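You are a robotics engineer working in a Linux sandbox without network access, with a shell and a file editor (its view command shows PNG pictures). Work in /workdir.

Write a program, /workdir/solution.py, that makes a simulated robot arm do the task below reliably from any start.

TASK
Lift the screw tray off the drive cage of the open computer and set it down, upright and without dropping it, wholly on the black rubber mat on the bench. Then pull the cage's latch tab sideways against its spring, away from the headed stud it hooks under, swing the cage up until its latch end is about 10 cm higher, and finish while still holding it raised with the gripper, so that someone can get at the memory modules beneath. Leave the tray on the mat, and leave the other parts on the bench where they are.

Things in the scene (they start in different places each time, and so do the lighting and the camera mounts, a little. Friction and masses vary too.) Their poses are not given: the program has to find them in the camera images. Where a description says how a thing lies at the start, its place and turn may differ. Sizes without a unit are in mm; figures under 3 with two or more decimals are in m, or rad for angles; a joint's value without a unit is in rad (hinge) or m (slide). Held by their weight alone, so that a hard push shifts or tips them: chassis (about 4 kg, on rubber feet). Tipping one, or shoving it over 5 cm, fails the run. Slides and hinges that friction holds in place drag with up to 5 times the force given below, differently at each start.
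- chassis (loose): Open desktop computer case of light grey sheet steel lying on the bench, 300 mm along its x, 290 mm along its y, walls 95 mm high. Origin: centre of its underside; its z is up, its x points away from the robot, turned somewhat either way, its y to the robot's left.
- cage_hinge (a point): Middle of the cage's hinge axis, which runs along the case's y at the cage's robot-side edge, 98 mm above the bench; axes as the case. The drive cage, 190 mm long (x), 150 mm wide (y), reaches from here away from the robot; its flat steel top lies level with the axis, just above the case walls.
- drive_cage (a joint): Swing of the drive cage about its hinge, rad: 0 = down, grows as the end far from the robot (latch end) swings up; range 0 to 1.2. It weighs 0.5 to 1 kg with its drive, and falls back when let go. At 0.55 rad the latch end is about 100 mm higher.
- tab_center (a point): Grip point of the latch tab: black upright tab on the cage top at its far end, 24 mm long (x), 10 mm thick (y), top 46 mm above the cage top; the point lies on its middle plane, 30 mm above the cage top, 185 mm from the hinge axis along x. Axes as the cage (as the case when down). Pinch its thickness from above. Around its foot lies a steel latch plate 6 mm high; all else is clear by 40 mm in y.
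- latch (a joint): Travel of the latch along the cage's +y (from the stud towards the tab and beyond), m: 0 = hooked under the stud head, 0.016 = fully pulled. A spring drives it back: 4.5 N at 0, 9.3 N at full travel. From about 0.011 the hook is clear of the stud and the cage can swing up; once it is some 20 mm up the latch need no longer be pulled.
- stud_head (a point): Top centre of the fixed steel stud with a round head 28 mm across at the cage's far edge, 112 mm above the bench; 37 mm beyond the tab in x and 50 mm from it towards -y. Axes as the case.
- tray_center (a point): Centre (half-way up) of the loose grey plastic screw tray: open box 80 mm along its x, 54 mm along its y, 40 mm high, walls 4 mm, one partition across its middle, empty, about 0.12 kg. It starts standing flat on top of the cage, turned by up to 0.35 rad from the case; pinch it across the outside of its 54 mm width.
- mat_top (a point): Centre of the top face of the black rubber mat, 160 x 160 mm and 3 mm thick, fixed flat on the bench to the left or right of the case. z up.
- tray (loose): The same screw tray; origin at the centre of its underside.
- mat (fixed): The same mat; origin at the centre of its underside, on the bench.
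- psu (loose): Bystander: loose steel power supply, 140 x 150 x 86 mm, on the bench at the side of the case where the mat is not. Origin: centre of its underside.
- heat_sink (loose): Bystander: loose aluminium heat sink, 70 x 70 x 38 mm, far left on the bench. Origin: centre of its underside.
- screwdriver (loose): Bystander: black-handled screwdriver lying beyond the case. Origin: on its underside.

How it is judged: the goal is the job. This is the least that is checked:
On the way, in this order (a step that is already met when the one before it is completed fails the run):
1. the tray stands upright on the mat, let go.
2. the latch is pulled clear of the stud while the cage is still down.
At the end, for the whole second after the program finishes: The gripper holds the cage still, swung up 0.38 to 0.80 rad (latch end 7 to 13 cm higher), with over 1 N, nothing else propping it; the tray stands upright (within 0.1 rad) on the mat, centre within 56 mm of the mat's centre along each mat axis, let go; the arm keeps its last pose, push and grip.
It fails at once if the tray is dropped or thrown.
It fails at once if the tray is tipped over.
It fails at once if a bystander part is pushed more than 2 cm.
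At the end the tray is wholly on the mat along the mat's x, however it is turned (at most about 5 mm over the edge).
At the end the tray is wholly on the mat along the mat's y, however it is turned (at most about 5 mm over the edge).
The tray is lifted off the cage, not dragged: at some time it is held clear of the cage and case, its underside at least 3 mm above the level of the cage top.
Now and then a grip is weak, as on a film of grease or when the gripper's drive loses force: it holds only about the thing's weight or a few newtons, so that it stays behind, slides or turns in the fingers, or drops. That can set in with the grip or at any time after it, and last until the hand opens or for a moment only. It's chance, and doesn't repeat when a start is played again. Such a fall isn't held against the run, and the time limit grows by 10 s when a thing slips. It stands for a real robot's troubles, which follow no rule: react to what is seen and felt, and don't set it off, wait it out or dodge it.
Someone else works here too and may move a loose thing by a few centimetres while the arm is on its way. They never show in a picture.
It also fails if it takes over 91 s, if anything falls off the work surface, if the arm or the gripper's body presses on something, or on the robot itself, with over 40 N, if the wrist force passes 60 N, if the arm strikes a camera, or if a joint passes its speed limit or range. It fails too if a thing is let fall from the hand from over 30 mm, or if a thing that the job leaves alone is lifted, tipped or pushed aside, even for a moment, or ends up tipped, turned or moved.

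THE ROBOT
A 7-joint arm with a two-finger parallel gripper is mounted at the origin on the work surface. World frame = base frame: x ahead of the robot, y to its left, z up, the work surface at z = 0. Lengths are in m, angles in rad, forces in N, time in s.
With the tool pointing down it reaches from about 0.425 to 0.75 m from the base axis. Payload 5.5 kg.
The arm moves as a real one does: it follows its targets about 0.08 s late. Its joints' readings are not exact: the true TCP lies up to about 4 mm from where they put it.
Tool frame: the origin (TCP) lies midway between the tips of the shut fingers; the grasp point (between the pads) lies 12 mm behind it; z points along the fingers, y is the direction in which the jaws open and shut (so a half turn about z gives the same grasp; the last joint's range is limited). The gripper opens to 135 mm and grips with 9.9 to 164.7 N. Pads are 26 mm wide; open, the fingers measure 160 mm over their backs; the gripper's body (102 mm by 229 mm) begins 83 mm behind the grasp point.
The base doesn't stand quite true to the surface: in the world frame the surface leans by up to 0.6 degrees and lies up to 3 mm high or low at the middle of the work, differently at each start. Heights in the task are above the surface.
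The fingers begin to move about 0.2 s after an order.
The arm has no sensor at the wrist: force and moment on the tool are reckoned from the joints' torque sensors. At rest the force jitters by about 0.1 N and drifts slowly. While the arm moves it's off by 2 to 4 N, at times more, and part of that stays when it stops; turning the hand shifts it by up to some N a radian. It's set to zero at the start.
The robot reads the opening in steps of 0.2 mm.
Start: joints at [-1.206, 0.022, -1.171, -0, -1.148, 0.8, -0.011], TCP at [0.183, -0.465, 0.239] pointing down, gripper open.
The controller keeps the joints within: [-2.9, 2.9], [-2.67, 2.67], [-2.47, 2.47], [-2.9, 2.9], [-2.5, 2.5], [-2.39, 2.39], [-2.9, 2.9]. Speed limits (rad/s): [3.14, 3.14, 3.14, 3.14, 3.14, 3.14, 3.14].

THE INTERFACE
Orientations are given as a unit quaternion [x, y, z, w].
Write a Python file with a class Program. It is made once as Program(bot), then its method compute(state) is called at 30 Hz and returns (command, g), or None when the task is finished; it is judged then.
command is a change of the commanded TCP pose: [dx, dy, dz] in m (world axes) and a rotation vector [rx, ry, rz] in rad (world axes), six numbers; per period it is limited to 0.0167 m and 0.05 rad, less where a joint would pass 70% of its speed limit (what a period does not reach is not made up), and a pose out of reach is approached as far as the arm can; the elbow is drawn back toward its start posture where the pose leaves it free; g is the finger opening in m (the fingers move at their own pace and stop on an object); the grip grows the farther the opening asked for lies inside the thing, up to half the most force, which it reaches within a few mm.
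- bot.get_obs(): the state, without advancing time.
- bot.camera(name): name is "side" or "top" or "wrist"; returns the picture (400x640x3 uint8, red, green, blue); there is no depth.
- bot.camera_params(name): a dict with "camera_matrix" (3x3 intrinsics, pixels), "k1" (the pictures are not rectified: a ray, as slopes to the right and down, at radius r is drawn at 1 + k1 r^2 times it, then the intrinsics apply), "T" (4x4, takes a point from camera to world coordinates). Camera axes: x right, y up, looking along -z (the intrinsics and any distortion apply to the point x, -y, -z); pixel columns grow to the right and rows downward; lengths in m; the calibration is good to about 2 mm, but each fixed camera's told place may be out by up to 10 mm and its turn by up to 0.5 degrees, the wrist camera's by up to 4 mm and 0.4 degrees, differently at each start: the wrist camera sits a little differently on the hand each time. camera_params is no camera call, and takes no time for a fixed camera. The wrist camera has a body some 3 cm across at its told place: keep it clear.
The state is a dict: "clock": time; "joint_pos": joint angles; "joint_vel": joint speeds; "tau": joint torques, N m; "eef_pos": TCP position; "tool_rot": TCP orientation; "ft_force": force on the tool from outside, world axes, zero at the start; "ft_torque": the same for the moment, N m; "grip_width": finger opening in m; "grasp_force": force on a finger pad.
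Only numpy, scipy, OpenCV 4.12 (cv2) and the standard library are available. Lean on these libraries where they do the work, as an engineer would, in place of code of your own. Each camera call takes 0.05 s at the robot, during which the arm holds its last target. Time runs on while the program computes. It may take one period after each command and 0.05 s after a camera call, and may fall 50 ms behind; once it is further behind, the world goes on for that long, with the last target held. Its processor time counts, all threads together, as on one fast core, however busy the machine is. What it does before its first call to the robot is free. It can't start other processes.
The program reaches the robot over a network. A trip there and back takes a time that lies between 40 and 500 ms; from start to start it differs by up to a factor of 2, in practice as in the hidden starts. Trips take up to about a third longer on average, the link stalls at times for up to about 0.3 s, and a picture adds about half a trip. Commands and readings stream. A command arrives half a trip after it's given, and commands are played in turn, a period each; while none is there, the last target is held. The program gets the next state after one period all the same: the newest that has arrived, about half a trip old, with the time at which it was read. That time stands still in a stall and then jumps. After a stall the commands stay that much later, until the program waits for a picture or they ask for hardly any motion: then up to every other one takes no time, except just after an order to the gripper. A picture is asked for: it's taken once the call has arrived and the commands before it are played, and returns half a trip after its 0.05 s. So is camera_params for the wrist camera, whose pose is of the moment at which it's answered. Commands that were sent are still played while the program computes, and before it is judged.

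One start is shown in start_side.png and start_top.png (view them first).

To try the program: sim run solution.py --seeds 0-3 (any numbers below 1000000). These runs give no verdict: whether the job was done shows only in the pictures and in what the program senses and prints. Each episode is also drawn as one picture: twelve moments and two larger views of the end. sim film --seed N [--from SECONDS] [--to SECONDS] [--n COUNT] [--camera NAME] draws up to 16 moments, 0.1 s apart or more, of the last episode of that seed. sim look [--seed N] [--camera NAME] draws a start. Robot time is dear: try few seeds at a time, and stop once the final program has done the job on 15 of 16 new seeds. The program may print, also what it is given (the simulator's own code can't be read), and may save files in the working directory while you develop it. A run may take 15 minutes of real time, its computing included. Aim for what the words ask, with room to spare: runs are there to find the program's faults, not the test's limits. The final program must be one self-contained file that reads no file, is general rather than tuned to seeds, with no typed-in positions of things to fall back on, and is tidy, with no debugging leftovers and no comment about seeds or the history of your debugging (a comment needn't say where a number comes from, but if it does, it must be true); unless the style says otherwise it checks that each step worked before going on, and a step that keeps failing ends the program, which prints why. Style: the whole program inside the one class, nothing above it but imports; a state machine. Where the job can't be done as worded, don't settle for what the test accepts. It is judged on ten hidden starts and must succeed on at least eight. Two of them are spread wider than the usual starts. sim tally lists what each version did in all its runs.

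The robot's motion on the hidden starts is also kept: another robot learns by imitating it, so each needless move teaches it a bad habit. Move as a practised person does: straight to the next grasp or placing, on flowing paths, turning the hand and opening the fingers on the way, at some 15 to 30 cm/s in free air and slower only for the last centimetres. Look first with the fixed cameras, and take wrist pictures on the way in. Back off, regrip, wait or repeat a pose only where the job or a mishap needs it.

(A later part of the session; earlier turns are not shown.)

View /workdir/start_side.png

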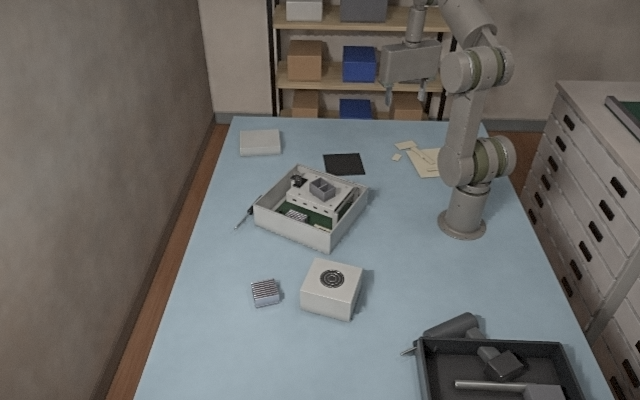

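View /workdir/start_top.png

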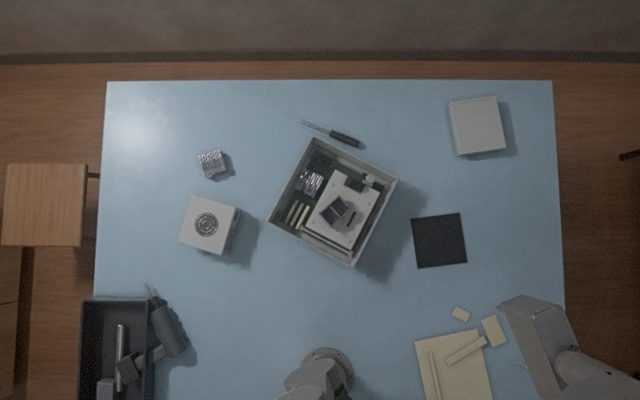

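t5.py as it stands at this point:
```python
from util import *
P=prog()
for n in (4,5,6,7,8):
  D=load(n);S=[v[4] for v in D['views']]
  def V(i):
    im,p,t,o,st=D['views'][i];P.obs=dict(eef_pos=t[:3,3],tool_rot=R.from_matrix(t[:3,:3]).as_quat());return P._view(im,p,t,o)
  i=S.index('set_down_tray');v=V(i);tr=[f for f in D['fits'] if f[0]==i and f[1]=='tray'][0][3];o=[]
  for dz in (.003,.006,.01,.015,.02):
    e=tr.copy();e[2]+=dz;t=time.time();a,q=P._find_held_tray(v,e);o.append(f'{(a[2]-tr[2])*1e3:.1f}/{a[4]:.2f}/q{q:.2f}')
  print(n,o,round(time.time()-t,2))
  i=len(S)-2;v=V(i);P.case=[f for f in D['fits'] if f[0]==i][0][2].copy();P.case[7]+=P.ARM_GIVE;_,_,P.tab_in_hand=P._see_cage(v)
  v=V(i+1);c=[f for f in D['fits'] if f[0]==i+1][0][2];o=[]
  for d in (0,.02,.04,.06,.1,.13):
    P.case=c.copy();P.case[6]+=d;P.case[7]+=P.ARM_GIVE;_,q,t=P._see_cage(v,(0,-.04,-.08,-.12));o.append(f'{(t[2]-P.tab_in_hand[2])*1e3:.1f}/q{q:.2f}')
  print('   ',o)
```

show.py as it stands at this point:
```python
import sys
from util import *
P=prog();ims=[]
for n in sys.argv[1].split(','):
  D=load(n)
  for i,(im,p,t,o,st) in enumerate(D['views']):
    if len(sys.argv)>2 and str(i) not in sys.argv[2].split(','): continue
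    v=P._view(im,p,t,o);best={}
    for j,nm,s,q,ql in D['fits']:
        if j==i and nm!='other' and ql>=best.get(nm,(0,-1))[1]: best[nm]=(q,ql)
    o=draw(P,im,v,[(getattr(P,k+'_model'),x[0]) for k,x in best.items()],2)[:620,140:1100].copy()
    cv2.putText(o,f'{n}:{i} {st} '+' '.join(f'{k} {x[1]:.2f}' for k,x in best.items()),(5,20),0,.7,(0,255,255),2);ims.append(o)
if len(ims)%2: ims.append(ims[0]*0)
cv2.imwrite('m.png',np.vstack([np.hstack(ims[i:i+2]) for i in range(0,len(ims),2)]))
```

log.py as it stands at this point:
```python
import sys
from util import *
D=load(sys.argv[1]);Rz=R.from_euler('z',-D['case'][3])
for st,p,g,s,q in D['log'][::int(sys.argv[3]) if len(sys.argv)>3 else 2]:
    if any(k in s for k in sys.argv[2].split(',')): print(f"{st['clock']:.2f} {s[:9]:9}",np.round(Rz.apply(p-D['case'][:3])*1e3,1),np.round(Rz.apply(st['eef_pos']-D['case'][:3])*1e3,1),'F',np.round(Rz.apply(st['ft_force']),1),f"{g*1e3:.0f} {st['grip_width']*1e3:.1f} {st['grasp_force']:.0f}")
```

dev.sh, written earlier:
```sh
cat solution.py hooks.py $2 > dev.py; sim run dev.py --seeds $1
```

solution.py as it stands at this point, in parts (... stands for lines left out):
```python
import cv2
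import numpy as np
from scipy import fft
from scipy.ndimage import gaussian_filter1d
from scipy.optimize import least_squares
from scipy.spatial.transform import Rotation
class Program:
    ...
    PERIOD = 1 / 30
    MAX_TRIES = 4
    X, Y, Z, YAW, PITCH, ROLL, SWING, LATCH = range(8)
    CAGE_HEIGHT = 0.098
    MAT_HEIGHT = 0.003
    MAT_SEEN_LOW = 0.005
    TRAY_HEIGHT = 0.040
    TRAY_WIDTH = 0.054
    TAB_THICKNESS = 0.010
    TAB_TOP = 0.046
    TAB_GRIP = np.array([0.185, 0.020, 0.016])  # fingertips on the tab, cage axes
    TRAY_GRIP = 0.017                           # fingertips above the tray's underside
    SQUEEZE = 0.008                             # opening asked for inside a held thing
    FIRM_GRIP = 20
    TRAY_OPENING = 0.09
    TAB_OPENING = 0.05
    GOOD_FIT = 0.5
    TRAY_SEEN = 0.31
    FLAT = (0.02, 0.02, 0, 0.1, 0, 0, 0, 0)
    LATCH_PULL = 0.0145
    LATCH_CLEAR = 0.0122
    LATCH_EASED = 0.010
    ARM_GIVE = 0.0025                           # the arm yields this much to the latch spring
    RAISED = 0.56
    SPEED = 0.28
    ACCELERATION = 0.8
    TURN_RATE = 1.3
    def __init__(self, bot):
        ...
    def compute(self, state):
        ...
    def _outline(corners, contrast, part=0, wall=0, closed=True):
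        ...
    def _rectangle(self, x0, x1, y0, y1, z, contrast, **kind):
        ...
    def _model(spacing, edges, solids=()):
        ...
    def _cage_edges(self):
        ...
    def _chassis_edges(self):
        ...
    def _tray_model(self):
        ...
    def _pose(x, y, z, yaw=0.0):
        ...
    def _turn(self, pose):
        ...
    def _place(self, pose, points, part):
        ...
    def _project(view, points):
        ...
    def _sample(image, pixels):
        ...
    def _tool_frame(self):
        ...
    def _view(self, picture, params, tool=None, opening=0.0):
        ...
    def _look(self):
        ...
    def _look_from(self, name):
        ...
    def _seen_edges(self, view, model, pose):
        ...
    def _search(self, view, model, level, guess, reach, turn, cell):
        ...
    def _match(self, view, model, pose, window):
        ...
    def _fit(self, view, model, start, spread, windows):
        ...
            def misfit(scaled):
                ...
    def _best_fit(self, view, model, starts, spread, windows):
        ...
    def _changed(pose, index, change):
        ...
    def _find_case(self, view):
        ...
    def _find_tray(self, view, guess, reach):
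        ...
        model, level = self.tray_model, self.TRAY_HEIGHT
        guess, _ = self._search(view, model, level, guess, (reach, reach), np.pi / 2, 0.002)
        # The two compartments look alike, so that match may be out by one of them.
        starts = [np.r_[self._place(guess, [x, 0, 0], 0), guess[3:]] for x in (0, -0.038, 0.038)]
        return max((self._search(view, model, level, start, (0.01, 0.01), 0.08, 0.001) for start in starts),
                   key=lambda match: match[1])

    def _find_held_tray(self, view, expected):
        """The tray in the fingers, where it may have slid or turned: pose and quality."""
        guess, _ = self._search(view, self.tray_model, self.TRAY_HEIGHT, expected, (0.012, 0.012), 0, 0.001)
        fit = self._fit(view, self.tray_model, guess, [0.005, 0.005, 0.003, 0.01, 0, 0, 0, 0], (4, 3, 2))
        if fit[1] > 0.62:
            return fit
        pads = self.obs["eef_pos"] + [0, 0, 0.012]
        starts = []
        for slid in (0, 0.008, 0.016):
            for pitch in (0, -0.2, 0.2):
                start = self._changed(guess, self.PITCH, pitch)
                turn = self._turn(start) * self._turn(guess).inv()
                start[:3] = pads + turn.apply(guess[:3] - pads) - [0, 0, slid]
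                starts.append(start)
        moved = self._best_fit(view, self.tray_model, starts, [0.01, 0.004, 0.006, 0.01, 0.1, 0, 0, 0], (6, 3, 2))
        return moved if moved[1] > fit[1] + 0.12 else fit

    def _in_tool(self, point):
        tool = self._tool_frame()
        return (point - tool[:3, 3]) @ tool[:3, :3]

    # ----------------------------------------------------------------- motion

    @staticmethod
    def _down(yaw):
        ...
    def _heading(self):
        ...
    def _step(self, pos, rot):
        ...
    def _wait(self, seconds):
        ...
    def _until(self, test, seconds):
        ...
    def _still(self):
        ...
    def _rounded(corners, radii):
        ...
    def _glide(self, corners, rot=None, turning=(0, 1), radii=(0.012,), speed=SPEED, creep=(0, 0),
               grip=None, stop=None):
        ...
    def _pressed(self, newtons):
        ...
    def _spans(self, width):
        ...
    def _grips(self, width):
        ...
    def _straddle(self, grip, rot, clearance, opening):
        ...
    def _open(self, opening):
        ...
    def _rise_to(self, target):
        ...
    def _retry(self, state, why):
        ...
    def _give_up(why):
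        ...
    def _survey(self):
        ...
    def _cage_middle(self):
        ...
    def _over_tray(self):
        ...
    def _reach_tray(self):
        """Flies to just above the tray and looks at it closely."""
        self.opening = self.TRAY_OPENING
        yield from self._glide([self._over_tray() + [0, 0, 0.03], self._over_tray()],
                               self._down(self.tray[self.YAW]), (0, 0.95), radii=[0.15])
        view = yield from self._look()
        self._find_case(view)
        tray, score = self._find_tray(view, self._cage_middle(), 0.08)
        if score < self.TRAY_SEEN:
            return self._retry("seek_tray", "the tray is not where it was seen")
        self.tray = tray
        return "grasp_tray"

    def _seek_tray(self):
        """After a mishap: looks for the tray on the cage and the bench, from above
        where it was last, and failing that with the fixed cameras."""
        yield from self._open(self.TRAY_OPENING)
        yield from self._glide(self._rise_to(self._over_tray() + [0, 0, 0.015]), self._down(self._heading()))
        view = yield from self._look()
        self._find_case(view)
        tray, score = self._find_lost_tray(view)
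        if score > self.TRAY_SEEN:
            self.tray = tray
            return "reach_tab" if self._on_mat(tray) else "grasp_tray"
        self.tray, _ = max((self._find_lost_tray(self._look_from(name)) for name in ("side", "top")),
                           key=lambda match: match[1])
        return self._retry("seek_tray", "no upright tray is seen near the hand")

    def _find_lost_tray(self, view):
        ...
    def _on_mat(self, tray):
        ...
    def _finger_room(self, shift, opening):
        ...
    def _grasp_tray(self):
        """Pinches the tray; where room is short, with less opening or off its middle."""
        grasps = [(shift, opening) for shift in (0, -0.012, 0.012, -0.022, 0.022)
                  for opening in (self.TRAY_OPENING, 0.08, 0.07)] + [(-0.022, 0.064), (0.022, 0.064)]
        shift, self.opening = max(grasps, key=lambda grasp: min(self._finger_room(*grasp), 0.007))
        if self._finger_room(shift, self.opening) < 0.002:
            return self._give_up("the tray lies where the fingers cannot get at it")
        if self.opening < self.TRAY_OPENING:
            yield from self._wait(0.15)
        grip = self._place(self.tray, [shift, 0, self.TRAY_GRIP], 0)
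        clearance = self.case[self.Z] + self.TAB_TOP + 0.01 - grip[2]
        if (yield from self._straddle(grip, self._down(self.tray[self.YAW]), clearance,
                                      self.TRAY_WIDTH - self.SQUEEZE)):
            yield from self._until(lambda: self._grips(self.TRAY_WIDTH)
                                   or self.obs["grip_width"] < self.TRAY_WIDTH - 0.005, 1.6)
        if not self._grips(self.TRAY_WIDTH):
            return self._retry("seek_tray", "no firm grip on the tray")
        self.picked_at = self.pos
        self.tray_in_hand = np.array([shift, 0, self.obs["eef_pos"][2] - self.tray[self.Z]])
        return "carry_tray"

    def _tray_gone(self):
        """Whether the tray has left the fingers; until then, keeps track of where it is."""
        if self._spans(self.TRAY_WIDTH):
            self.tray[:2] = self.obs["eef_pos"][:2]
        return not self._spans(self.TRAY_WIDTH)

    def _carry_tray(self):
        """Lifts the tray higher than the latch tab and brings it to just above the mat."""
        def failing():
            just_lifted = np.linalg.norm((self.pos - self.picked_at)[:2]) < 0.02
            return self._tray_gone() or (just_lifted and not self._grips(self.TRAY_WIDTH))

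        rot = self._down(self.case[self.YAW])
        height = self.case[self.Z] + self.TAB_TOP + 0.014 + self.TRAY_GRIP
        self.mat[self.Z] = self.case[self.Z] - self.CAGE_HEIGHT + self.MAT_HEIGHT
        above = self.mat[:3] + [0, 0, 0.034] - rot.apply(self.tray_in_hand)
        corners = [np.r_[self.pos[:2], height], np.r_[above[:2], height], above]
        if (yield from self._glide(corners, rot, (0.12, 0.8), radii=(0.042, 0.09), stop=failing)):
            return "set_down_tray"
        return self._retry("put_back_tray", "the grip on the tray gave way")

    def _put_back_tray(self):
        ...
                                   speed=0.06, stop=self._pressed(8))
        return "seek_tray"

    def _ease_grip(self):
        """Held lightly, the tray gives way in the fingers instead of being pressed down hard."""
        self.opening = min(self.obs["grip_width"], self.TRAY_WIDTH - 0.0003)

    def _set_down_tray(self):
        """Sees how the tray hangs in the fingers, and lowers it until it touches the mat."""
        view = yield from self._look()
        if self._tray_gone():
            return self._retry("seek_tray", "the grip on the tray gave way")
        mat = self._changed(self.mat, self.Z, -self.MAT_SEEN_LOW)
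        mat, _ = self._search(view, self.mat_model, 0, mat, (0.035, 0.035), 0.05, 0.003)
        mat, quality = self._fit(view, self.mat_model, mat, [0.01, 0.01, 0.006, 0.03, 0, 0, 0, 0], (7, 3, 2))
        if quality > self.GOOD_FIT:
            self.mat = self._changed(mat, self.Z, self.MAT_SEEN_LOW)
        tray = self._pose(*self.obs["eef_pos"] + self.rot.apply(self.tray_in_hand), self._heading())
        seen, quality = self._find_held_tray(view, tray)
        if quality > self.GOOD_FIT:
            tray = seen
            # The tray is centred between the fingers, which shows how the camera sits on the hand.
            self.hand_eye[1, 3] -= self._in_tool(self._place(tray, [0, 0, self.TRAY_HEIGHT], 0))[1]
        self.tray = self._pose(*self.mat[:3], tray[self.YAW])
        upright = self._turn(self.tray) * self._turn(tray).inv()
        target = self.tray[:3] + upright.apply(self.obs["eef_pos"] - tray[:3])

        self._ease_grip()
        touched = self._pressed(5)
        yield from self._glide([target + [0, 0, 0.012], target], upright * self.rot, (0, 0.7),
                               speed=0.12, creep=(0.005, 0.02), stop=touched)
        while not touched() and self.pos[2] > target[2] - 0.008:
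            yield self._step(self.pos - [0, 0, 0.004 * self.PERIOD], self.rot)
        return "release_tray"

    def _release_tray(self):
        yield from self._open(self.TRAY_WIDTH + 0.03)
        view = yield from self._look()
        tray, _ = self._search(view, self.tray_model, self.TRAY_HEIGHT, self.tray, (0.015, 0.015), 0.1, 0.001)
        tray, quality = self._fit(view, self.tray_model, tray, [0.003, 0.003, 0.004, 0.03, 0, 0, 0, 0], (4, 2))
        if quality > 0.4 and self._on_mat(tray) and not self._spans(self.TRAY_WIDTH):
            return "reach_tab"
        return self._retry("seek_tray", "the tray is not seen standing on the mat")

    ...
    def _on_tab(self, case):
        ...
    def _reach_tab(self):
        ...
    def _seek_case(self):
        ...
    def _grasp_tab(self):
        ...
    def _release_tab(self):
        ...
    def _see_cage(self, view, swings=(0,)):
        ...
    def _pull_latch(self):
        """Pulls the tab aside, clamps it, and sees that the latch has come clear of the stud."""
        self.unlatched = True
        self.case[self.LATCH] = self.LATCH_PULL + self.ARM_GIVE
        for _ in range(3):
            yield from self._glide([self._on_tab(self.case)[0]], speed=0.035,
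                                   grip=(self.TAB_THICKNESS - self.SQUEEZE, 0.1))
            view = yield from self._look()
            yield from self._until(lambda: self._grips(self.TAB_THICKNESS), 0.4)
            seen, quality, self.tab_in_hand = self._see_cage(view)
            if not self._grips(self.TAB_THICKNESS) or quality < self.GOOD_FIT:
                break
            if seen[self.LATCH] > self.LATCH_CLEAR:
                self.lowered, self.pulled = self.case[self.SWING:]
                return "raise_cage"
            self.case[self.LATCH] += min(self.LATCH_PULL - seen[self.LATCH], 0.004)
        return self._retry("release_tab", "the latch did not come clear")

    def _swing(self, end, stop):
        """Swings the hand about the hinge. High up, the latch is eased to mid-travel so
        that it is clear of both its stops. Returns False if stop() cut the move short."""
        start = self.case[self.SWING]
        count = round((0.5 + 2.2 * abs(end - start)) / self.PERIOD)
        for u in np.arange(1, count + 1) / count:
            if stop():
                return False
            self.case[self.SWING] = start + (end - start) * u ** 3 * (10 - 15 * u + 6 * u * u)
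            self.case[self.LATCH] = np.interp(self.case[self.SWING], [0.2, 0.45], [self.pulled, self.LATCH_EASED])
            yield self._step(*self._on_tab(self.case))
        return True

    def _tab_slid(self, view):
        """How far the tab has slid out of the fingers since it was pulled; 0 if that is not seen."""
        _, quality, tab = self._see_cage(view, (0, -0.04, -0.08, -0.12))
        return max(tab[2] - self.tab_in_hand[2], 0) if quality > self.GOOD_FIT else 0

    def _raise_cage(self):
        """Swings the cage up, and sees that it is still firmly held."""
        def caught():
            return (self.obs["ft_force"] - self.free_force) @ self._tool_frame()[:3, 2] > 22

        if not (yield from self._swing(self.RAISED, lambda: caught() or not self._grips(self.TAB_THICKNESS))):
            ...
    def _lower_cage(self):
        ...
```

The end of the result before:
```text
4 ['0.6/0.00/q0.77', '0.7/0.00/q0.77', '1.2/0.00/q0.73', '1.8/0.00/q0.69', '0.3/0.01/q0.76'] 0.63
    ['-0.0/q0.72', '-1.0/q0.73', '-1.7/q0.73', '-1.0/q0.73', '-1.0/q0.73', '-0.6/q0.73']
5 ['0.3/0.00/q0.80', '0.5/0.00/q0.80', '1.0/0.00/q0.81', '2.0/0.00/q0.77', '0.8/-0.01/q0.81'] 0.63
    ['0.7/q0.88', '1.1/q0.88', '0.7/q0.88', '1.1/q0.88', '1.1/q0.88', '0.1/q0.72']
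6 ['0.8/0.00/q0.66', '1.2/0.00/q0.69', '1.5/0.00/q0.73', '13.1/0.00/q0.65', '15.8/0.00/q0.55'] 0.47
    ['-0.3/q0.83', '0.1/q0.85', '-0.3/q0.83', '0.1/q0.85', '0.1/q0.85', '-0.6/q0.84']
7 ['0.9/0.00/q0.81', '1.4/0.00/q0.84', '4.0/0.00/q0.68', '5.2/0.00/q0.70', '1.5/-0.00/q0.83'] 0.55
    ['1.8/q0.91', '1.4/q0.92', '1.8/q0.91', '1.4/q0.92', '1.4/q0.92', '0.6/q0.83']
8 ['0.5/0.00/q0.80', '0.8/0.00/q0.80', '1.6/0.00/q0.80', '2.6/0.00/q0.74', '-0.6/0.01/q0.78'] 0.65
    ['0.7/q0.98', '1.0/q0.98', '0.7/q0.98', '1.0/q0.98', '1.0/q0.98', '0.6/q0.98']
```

```bash
cd /workdir; python3 - <<'E'
s=open('solution.py').read()
a=s.index("    def _find_held_tray");b=s.index("    def _in_tool")
s=s[:a]+'''    def _find_held_tray(self, view, expected):
        """The tray in the fingers, where it may have slid down or turned: pose and quality."""
        model, slides = self.tray_model, (0, 0.007, 0.014)
        starts = [self._search(view, model, self.TRAY_HEIGHT, self._changed(expected, self.Z, -slide),
                               (0.012, 0.012), 0, 0.001)[0] for slide in slides]
        level = self._best_fit(view, model, starts, [0.005, 0.005, 0.004, 0.01, 0, 0, 0, 0], (4, 3, 2))
        if level[1] > 0.62:
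            return level
        pads = self.obs["eef_pos"] + [0, 0, 0.012]
        turned = []
        for start in starts:
            for pitch in (-0.2, 0.2):
                pose = self._changed(start, self.PITCH, pitch)
                pose[:3] = pads + (self._turn(pose) * self._turn(start).inv()).apply(start[:3] - pads)
                turned.append(pose)
        tilted = self._best_fit(view, model, turned, [0.01, 0.004, 0.006, 0.01, 0.1, 0, 0, 0], (6, 3, 2))
        return tilted if tilted[1] > level[1] + 0.12 else level

'''+s[b:]
open('solution.py','w').write(s)
E
sed -i 's/(.003,.006/(0,.006/' t5.py; python3 t5.py | grep -v '^ '
cat > x_a.py <<'E'
# fake weak force just after lifting the tray; fake weak force mid-swing; later really let the cage fall
_c=Program.compute
def compute(s,st):
    if s.state=='carry_tray' and s.seen.count('carry_tray')==1 and s.n>6: st=dict(st,grasp_force=6.)
    if s.state=='raise_cage' and s.seen.count('raise_cage')==1 and s.n>32: st=dict(st,grasp_force=6.)
    return _c(s,st)
Program.compute=compute
def POST(s,r):
    if s.state=='raise_cage' and s.seen.count('raise_cage')==2 and 14<s.n<24: return r[0],.016
    return r
E
cat > x_b.py <<'E'
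# set the tray down on the bench beside the mat, then recover; pretend the case moved before the tab
def POST(s,r):
    if s.state=='grasp_tray' and s.seen.count('grasp_tray')==1 and s.n==1:
        s.true=s.mat.copy(); s.mat[0]+=.15
    if s.state=='set_down_tray' and s.seen.count('set_down_tray')==1: s.GOOD_FIT=2
    if s.state=='release_tray' and s.seen.count('release_tray')==1 and s.n==1:
        s.GOOD_FIT=.5; s.mat=s.true; s.tray[:2]+=[-.02,.05]
    if s.state=='release_tray' and s.seen.count('release_tray')==2 and s.n==1:
        s.case[:4]+=[.03,-.035,0,.1]
    return r
E
sh dev.sh 7 x_a.py; sh dev.sh 3 x_b.py
```

```text
4 ['0.1/0.00/q0.79', '0.5/0.00/q0.79', '0.4/0.00/q0.80', '0.5/0.00/q0.80', '0.5/0.00/q0.79'] 0.16
5 ['0.0/0.00/q0.80', '0.3/0.00/q0.80', '0.5/0.00/q0.80', '0.9/0.00/q0.81', '0.7/0.00/q0.81'] 0.2
6 ['-1.2/0.00/q0.70', '0.9/0.00/q0.68', '0.2/0.00/q0.68', '1.1/0.00/q0.69', '0.9/0.00/q0.68'] 0.22
7 ['-0.4/0.00/q0.74', '1.0/0.00/q0.82', '0.6/0.00/q0.79', '1.3/0.00/q0.83', '1.0/0.00/q0.82'] 0.21
8 ['0.0/0.00/q0.78', '0.5/0.00/q0.80', '0.4/0.00/q0.79', '1.6/0.00/q0.80', '1.4/0.00/q0.80'] 0.21
seed 7: ran (39.83 s, 1.08 s of it while the program computed)
  peaks (forces smoothed over 0.04 s; joint_speed as a share of its limit): {'wrist_N': 23.74, 'joint_speed': 0.42}
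  printed:
    record 9
        0 tray [ 0.4515 -0.0601  0.098  -2.0645] 0.4
    0.51 reach_tray
        1 [ 0.4051 -0.0081  0.0991 -0.6102  0.0018 -0.0026  0.      0.    ] 0.89
        1 tray [ 0.448  -0.0574  0.0989 -2.0645] 0.52
    3.42 grasp_tray
    4.92 carry_tray
    Recovering: the grip on the tray gave way
    5.22 put_back_tray
    6.19 seek_tray
        2 [ 0.4034 -0.0081  0.1004 -0.6093  0.0019 -0.0027  0.      0.    ] 0.9
        2 tray [ 0.4454 -0.0573  0.1002 -2.0645] 0.51
        2 tray [ 0.4324 -0.0592  0.0026 -3.6353] 0.31
    7.69 grasp_tray
    9.35 carry_tray
    11.76 set_down_tray
        3 [ 0.4079  0.3263  0.0411 -0.6112  0.      0.      0.      0.    ] 0.78
    13.79 release_tray
    14.51 reach_tab
        5 [ 0.4062 -0.009   0.1013 -0.6112 -0.      0.0021  0.      0.    ] 1.0
    17.46 grasp_tab
    18.68 pull_latch
        6 [ 0.4058 -0.009   0.1008 -0.6111 -0.      0.0021 -0.0005  0.0129] 1.0
    19.77 raise_cage
    Recovering: the grip on the tab gave way
    20.88 lower_cage
        7 [ 0.4045 -0.0093  0.1008 -0.6149 -0.      0.0021  0.4013  0.0123] 0.98
        8 [ 0.4051 -0.0091  0.1003 -0.6122 -0.      0.0021  0.2356  0.0151] 0.99
    23.86 release_tab
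    24.23 reach_tab
        9 [ 0.4052 -0.0088  0.1017 -0.6116 -0.      0.0027  0.0006  0.0001] 1.0
    25.48 grasp_tab
    26.78 pull_latch
        10 [ 0.4059 -0.0089  0.1007 -0.6109 -0.      0.0027  0.0001  0.0117] 0.98
        11 [ 0.406  -0.0087  0.1007 -0.6104 -0.      0.0027 -0.0002  0.0162] 1.0
    28.57 raise_cage
    Recovering: the grip on the tab gave way
    29.48 lower_cage
        12 [ 0.4065 -0.0052  0.0998 -0.6055 -0.      0.0027  0.2944  0.0091] 0.98
        13 [ 0.4063 -0.0054  0.1003 -0.6044 -0.      0.0027  0.2347  0.012 ] 0.98
    32.21 release_tab
    32.54 reach_tab
        14 [ 0.406  -0.0051  0.1013 -0.6031  0.      0.0028 -0.0007  0.    ] 1.0
    33.77 grasp_tab
    35.11 pull_latch
        15 [ 0.4069 -0.0053  0.1008 -0.6032  0.      0.0028 -0.0001  0.0154] 1.0
    36.20 raise_cage
        16 [ 0.4056 -0.0035  0.1008 -0.6047  0.      0.0028  0.5485  0.0114] 0.94
    38.38 done
seed 7 drawn, picture: /workdir/pics/film_16_7.png
1 run
seed 3: ran (29.52 s, 0.71 s of it while the program computed)
  peaks (forces smoothed over 0.04 s; joint_speed as a share of its limit): {'wrist_N': 23.39, 'joint_speed': 0.33}
  printed:
    record 10
        0 tray [ 0.5162  0.0262  0.098  -0.2746] 0.37
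    0.60 reach_tray
        1 [ 0.4299  0.0103  0.0981 -0.0948 -0.0002  0.0001  0.      0.    ] 0.83
        1 tray [ 0.5115  0.0308  0.0982 -0.2746] 0.46
    4.05 grasp_tray
    5.73 carry_tray
    8.32 set_down_tray
        2 [ 0.6641 -0.3995  0.0384 -0.0932  0.      0.      0.      0.    ] 0.75
    9.54 release_tray
    Recovering: the tray is not seen standing on the mat
    10.51 seek_tray
        4 [ 0.4308  0.0107  0.0971 -0.0883 -0.0002  0.0001  0.      0.    ] 0.82
        4 tray [ 0.6303 -0.0817  0.0971 -0.1748] 0.13
        4 tray [ 0.6405 -0.3992  0.0015 -0.4244] 0.39
    12.64 grasp_tray
    15.22 carry_tray
    16.99 set_down_tray
        5 [ 0.5228 -0.4012  0.0338 -0.0888  0.      0.      0.      0.    ] 0.45
        5 [ 0.521  -0.3997  0.0455 -0.0866 -0.1305  0.      0.      0.    ] 0.5
    19.27 release_tray
    20.18 reach_tab
        7 [ 0.4313  0.0086  0.0992 -0.0923 -0.0016  0.0022  0.      0.    ] 1.0
    23.16 grasp_tab
    24.43 pull_latch
        8 [ 0.4302  0.0098  0.099  -0.0934 -0.0016  0.0022  0.0036  0.0148] 0.99
    25.63 raise_cage
        9 [ 0.4289  0.0103  0.0961 -0.0891 -0.0016  0.0022  0.5584  0.0057] 0.85
    28.03 done
seed 3 drawn, picture: /workdir/pics/film_17_3.png
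1 run
```

```bash
cd /workdir; python3 show.py 10 2,3,4,5,6,7; python3 log.py 10 set,release 3
```

View /workdir/m.png

```text
8.32 set_down_ [ 268.8 -384.6  -44.8] [ 269.9 -381.3   10.5] F [-1.  -2.7 -3.5] 46 53.8 34
8.38 set_down_ [ 268.8 -384.6  -44.8] [ 270.7 -382.3   -3.6] F [-0.5 -1.6 -3.8] 54 53.8 34
9.06 set_down_ [ 268.8 -384.6  -47. ] [ 268.6 -385.5  -43.5] F [-1.8  1.5 -0.7] 54 53.8 34
9.18 set_down_ [ 268.8 -384.6  -55.9] [ 268.5 -385.5  -43.9] F [-2.1  1.  -0.6] 54 53.8 34
9.26 set_down_ [ 268.8 -384.6  -67.3] [ 268.4 -385.5  -44. ] F [-2.5  0.8 -0.2] 54 53.8 34
9.37 set_down_ [ 268.8 -384.6  -74.1] [ 268.4 -385.6  -44.2] F [-2.8  0.8 -0.4] 54 53.8 34
9.45 set_down_ [ 268.8 -384.6  -76.5] [ 268.5 -385.6  -44.9] F [-3.3  0.4  0.7] 54 53.8 34
9.54 set_down_ [ 268.8 -384.6  -77.7] [ 268.4 -385.6  -48.2] F [-9.5  3.9 24.5] 54 54.0 20
9.60 release_t [ 268.8 -384.6  -77.7] [ 267.2 -385.3  -53.6] F [-14.    0.7  17.2] 84 54.0 17
9.76 release_t [ 268.8 -384.6  -77.7] [ 267.4 -385.9  -70. ] F [-5.3  2.9 18.2] 84 54.0 11
9.86 release_t [ 268.8 -384.6  -77.7] [ 268.4 -386.4  -72.6] F [-6.5  2.8 20.3] 84 54.0 12
17.06 set_down_ [ 119.5 -398.5  -46.4] [ 122.8 -397.4   13.9] F [-1.1 -0.1 -1.4] 46 53.6 82
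17.98 set_down_ [ 119.2 -398.2  -47.3] [ 119.5 -398.7  -45.7] F [-0.6  0.5 -2.2] 54 53.6 82
18.07 set_down_ [ 117.7 -396.4  -53.3] [ 119.5 -398.7  -45.8] F [-0.6  0.  -2.3] 54 53.6 82
18.18 set_down_ [ 115.2 -393.5  -64.2] [ 119.6 -398.7  -45.8] F [-0.3 -0.1 -2.2] 54 53.6 82
18.28 set_down_ [ 114.  -392.1  -73.6] [ 119.6 -398.8  -45.8] F [-0.2 -0.2 -2. ] 54 53.6 82
18.38 set_down_ [ 113.8 -391.9  -77.2] [ 119.7 -398.8  -46.4] F [ 0.4 -0.7 -1.9] 54 53.6 82
18.48 set_down_ [ 113.8 -391.9  -79.1] [ 118.8 -398.3  -50. ] F [-0.2 -1.7 -1.2] 54 54.0 27
18.58 set_down_ [ 113.8 -391.9  -80.2] [ 115.5 -396.1  -61.5] F [-1.2 -0.6 -3.1] 54 54.0 15
18.66 set_down_ [ 113.8 -391.9  -80.4] [ 112.6 -394.2  -70.8] F [-1.8  0.5 -3.7] 54 54.0 15
18.76 set_down_ [ 113.8 -391.9  -80.8] [ 110.7 -393.   -78.1] F [-1.6 -0.5 -3.8] 54 54.0 15
18.84 set_down_ [ 113.8 -391.9  -81.2] [ 110.9 -393.   -79.6] F [-2.2  0.4 -1. ] 54 54.0 15
18.98 set_down_ [ 113.8 -391.9  -81.6] [ 112.3 -392.9  -79.8] F [-4.6 -1.2  1.5] 54 54.0 14
19.06 set_down_ [ 113.8 -391.9  -82. ] [ 112.9 -392.8  -80. ] F [-4.2 -1.8  1.6] 54 54.0 14
19.18 set_down_ [ 113.8 -391.9  -82.4] [ 113.6 -392.6  -80.1] F [-4.5 -2.1  1.5] 54 54.0 14
19.27 release_t [ 113.8 -391.9  -82.7] [ 114.  -392.5  -80.2] F [-5.5 -2.4  3.4] 84 54.0 14
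19.30 release_t [ 113.8 -391.9  -82.7] [ 114.1 -392.5  -80.3] F [-4.9 -2.1  3. ] 84 54.0 14
19.40 release_t [ 113.8 -391.9  -82.7] [ 114.3 -392.5  -80.4] F [-5.3 -2.4  3.3] 84 54.0 14
19.57 release_t [ 113.8 -391.9  -82.7] [ 114.7 -392.5  -80.6] F [-4.6 -1.4  3.6] 84 54.0 14
```

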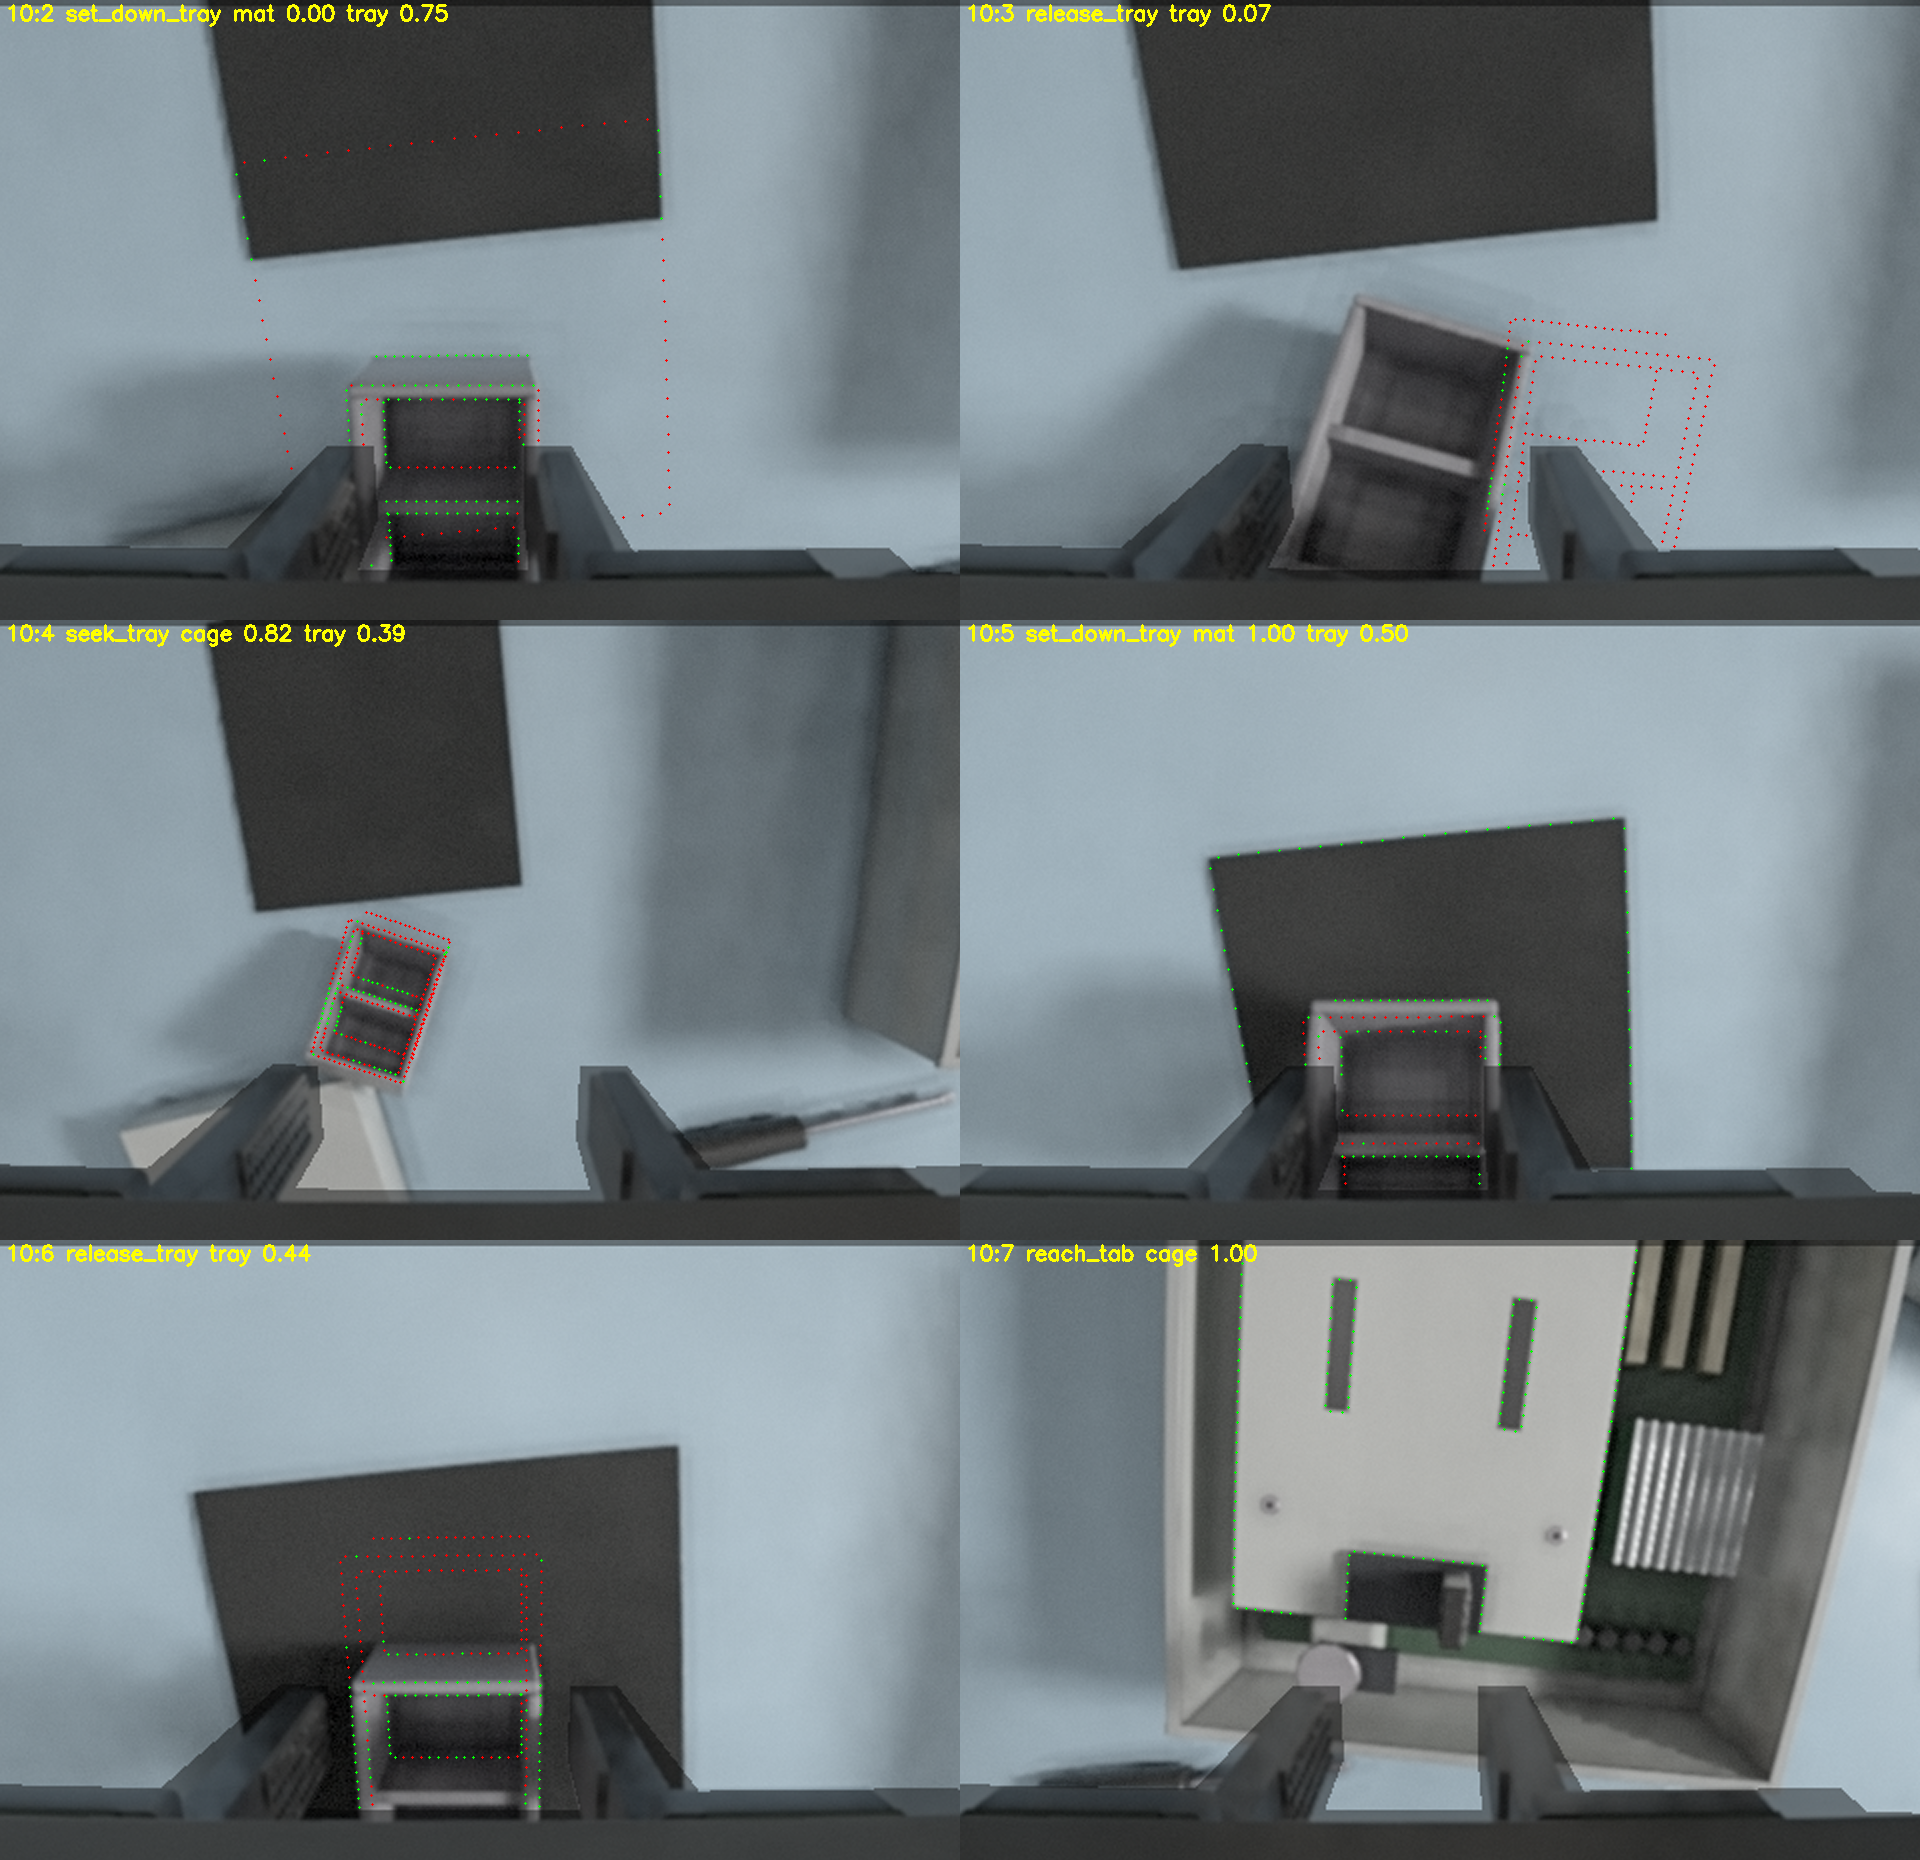

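```bash
cd /workdir; python3 log.py 9 raise 4 | awk 'NR>8'; python3 - <<'E'
s=open('solution.py').read()
def rep(a,b,n=1):
    global s
    assert a in s,a
    s=s.replace(a,b,n)
rep("for pitch in (-0.2, 0.2)","for pitch in (-0.4, -0.2, 0.2, 0.4)")
rep("self.tray, (0.015, 0.015), 0.1, 0.001)","self.tray, (0.018, 0.018), 0.1, 0.001)")
rep("if quality > 0.4 and","if quality > self.GOOD_FIT and")
rep("[0.2, 0.45], [self.pulled","[0.13, 0.3], [self.pulled")
rep("min(self.LATCH_PULL - seen[self.LATCH], 0.004)","min(self.LATCH_CLEAR + 0.0015 - seen[self.LATCH], 0.004)")
open('solution.py','w').write(s)
E
cat > x_c.py <<'E'
def POST(s,r):
    if s.state=='raise_cage' and s.seen.count('raise_cage')==1 and 15<s.n<27: return r[0],.05
    return r
E
sh dev.sh 131 x_c.py
```

```text
28.60 raise_cag [186.8  34.8  16.6] [186.1  31.5  13.1] F [ -0.4 -21.8   8.6] 2 9.7 82
28.73 raise_cag [186.7  34.8  17.9] [186.1  31.5  13.1] F [ -0.5 -21.7   8.6] 2 9.7 82
28.87 raise_cag [186.2  34.8  21.9] [186.1  31.5  13.1] F [ -0.5 -21.7   8.5] 2 9.7 82
28.98 raise_cag [185.2  34.8  29.4] [186.   31.9  13.1] F [  3.  -21.6   7.6] 2 9.7 82
29.14 raise_cag [183.2  34.8  40.1] [184.6  35.4  14.7] F [  3.  -12.3  -6.8] 2 9.7 82
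29.27 raise_cag [179.9  34.8  53. ] [183.9  36.   20.5] F [ -0.5 -14.6  -6.8] 2 9.7 82
29.40 raise_cag [175.1  31.6  67. ] [182.5  35.9  29.3] F [  2.6 -16.   -7.5] 2 9.7 82
36.23 raise_cag [185.  37.  16.] [184.4  35.4  12.2] F [ -2.1 -10.2   5.2] 2 9.7 82
36.36 raise_cag [184.9  37.   17.3] [184.4  35.4  12.2] F [ -2.2 -10.1   5.3] 2 9.7 82
36.51 raise_cag [184.5  36.9  21.4] [184.4  35.4  12.2] F [ -2.3 -10.2   5.3] 2 9.7 82
36.64 raise_cag [183.4  36.9  28.9] [184.3  36.   12.2] F [  5.4 -10.8   2.3] 2 9.7 82
36.73 raise_cag [181.5  36.9  39.6] [183.5  37.4  13.2] F [  5.1 -12.5  -5.6] 2 9.7 82
36.91 raise_cag [178.1  36.8  52.5] [182.6  38.   20.2] F [  1.7 -14.4  -5. ] 2 9.7 82
37.00 raise_cag [173.4  34.6  66.5] [181.6  37.9  26.6] F [  1.9 -14.8  -6.4] 2 9.7 82
37.17 raise_cag [167.6  32.3  80.1] [178.5  37.9  41.7] F [  4.5 -14.9  -6.9] 2 9.7 82
37.31 raise_cag [161.4  30.3  92. ] [174.   37.7  56.6] F [ 4.3 -9.5 -4.8] 2 9.7 82
37.43 raise_cag [155.7  29.7 101.3] [168.9  36.3  69.9] F [ 4.7 -8.2 -5.1] 2 9.7 82
37.58 raise_cag [151.5  29.7 107.5] [163.3  34.5  81.4] F [ 7.4 -8.2 -7.5] 2 9.7 82
37.70 raise_cag [149.   29.7 110.8] [157.8  33.1  91.3] F [ 5.5 -7.4 -6.6] 2 9.7 82
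37.83 raise_cag [148.3  29.7 111.9] [153.   32.4  99. ] F [ 6.1 -8.9 -5. ] 2 9.7 82
37.98 raise_cag [148.2  29.7 111.9] [149.2  32.1 104.5] F [ 5.3 -7.3 -4.7] 2 9.7 82
seed 131: ran (26.09 s, 0.4 s of it while the program computed)
  peaks (forces smoothed over 0.04 s; joint_speed as a share of its limit): {'wrist_N': 16.84, 'joint_speed': 0.69}
  printed:
    record 11
        0 tray [ 0.528  -0.1603  0.098  -2.0922] 0.34
    0.69 reach_tray
        1 [ 0.4587 -0.1452  0.0966 -0.0294  0.0005  0.0026  0.      0.    ] 0.83
        1 tray [ 0.5306 -0.1561  0.0965 -2.0522] 0.44
    3.53 grasp_tray
    5.07 carry_tray
    7.61 set_down_tray
        2 [ 0.5423 -0.4604  0.0377 -0.0394  0.      0.      0.      0.    ] 0.71
    10.03 release_tray
    10.84 reach_tab
        4 [ 0.4568 -0.148   0.098  -0.0281  0.0027  0.0018  0.      0.    ] 0.93
    13.50 grasp_tab
    14.66 pull_latch
        5 [ 0.4563 -0.1493  0.0996 -0.0286  0.0027  0.0018 -0.0073  0.0156] 0.97
    15.83 raise_cage
    Recovering: the grip on the tab gave way
    16.95 lower_cage
    17.59 release_tab
    17.96 reach_tab
        7 [ 0.4565 -0.1496  0.1027 -0.0303 -0.0015  0.0015  0.0374  0.0001] 0.96
    19.17 grasp_tab
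    20.35 pull_latch
        8 [ 0.4563 -0.1486  0.0997 -0.029  -0.0015  0.0015  0.0409  0.0112] 0.95
        9 [ 0.4563 -0.1486  0.0998 -0.0292 -0.0015  0.0015  0.0402  0.0139] 0.95
    22.41 raise_cage
        10 [ 0.4562 -0.1481  0.0968 -0.0269 -0.0015  0.0015  0.5693  0.0074] 0.8
    24.60 done
seed 131 drawn, picture: /workdir/pics/film_18_131.png
1 run
```

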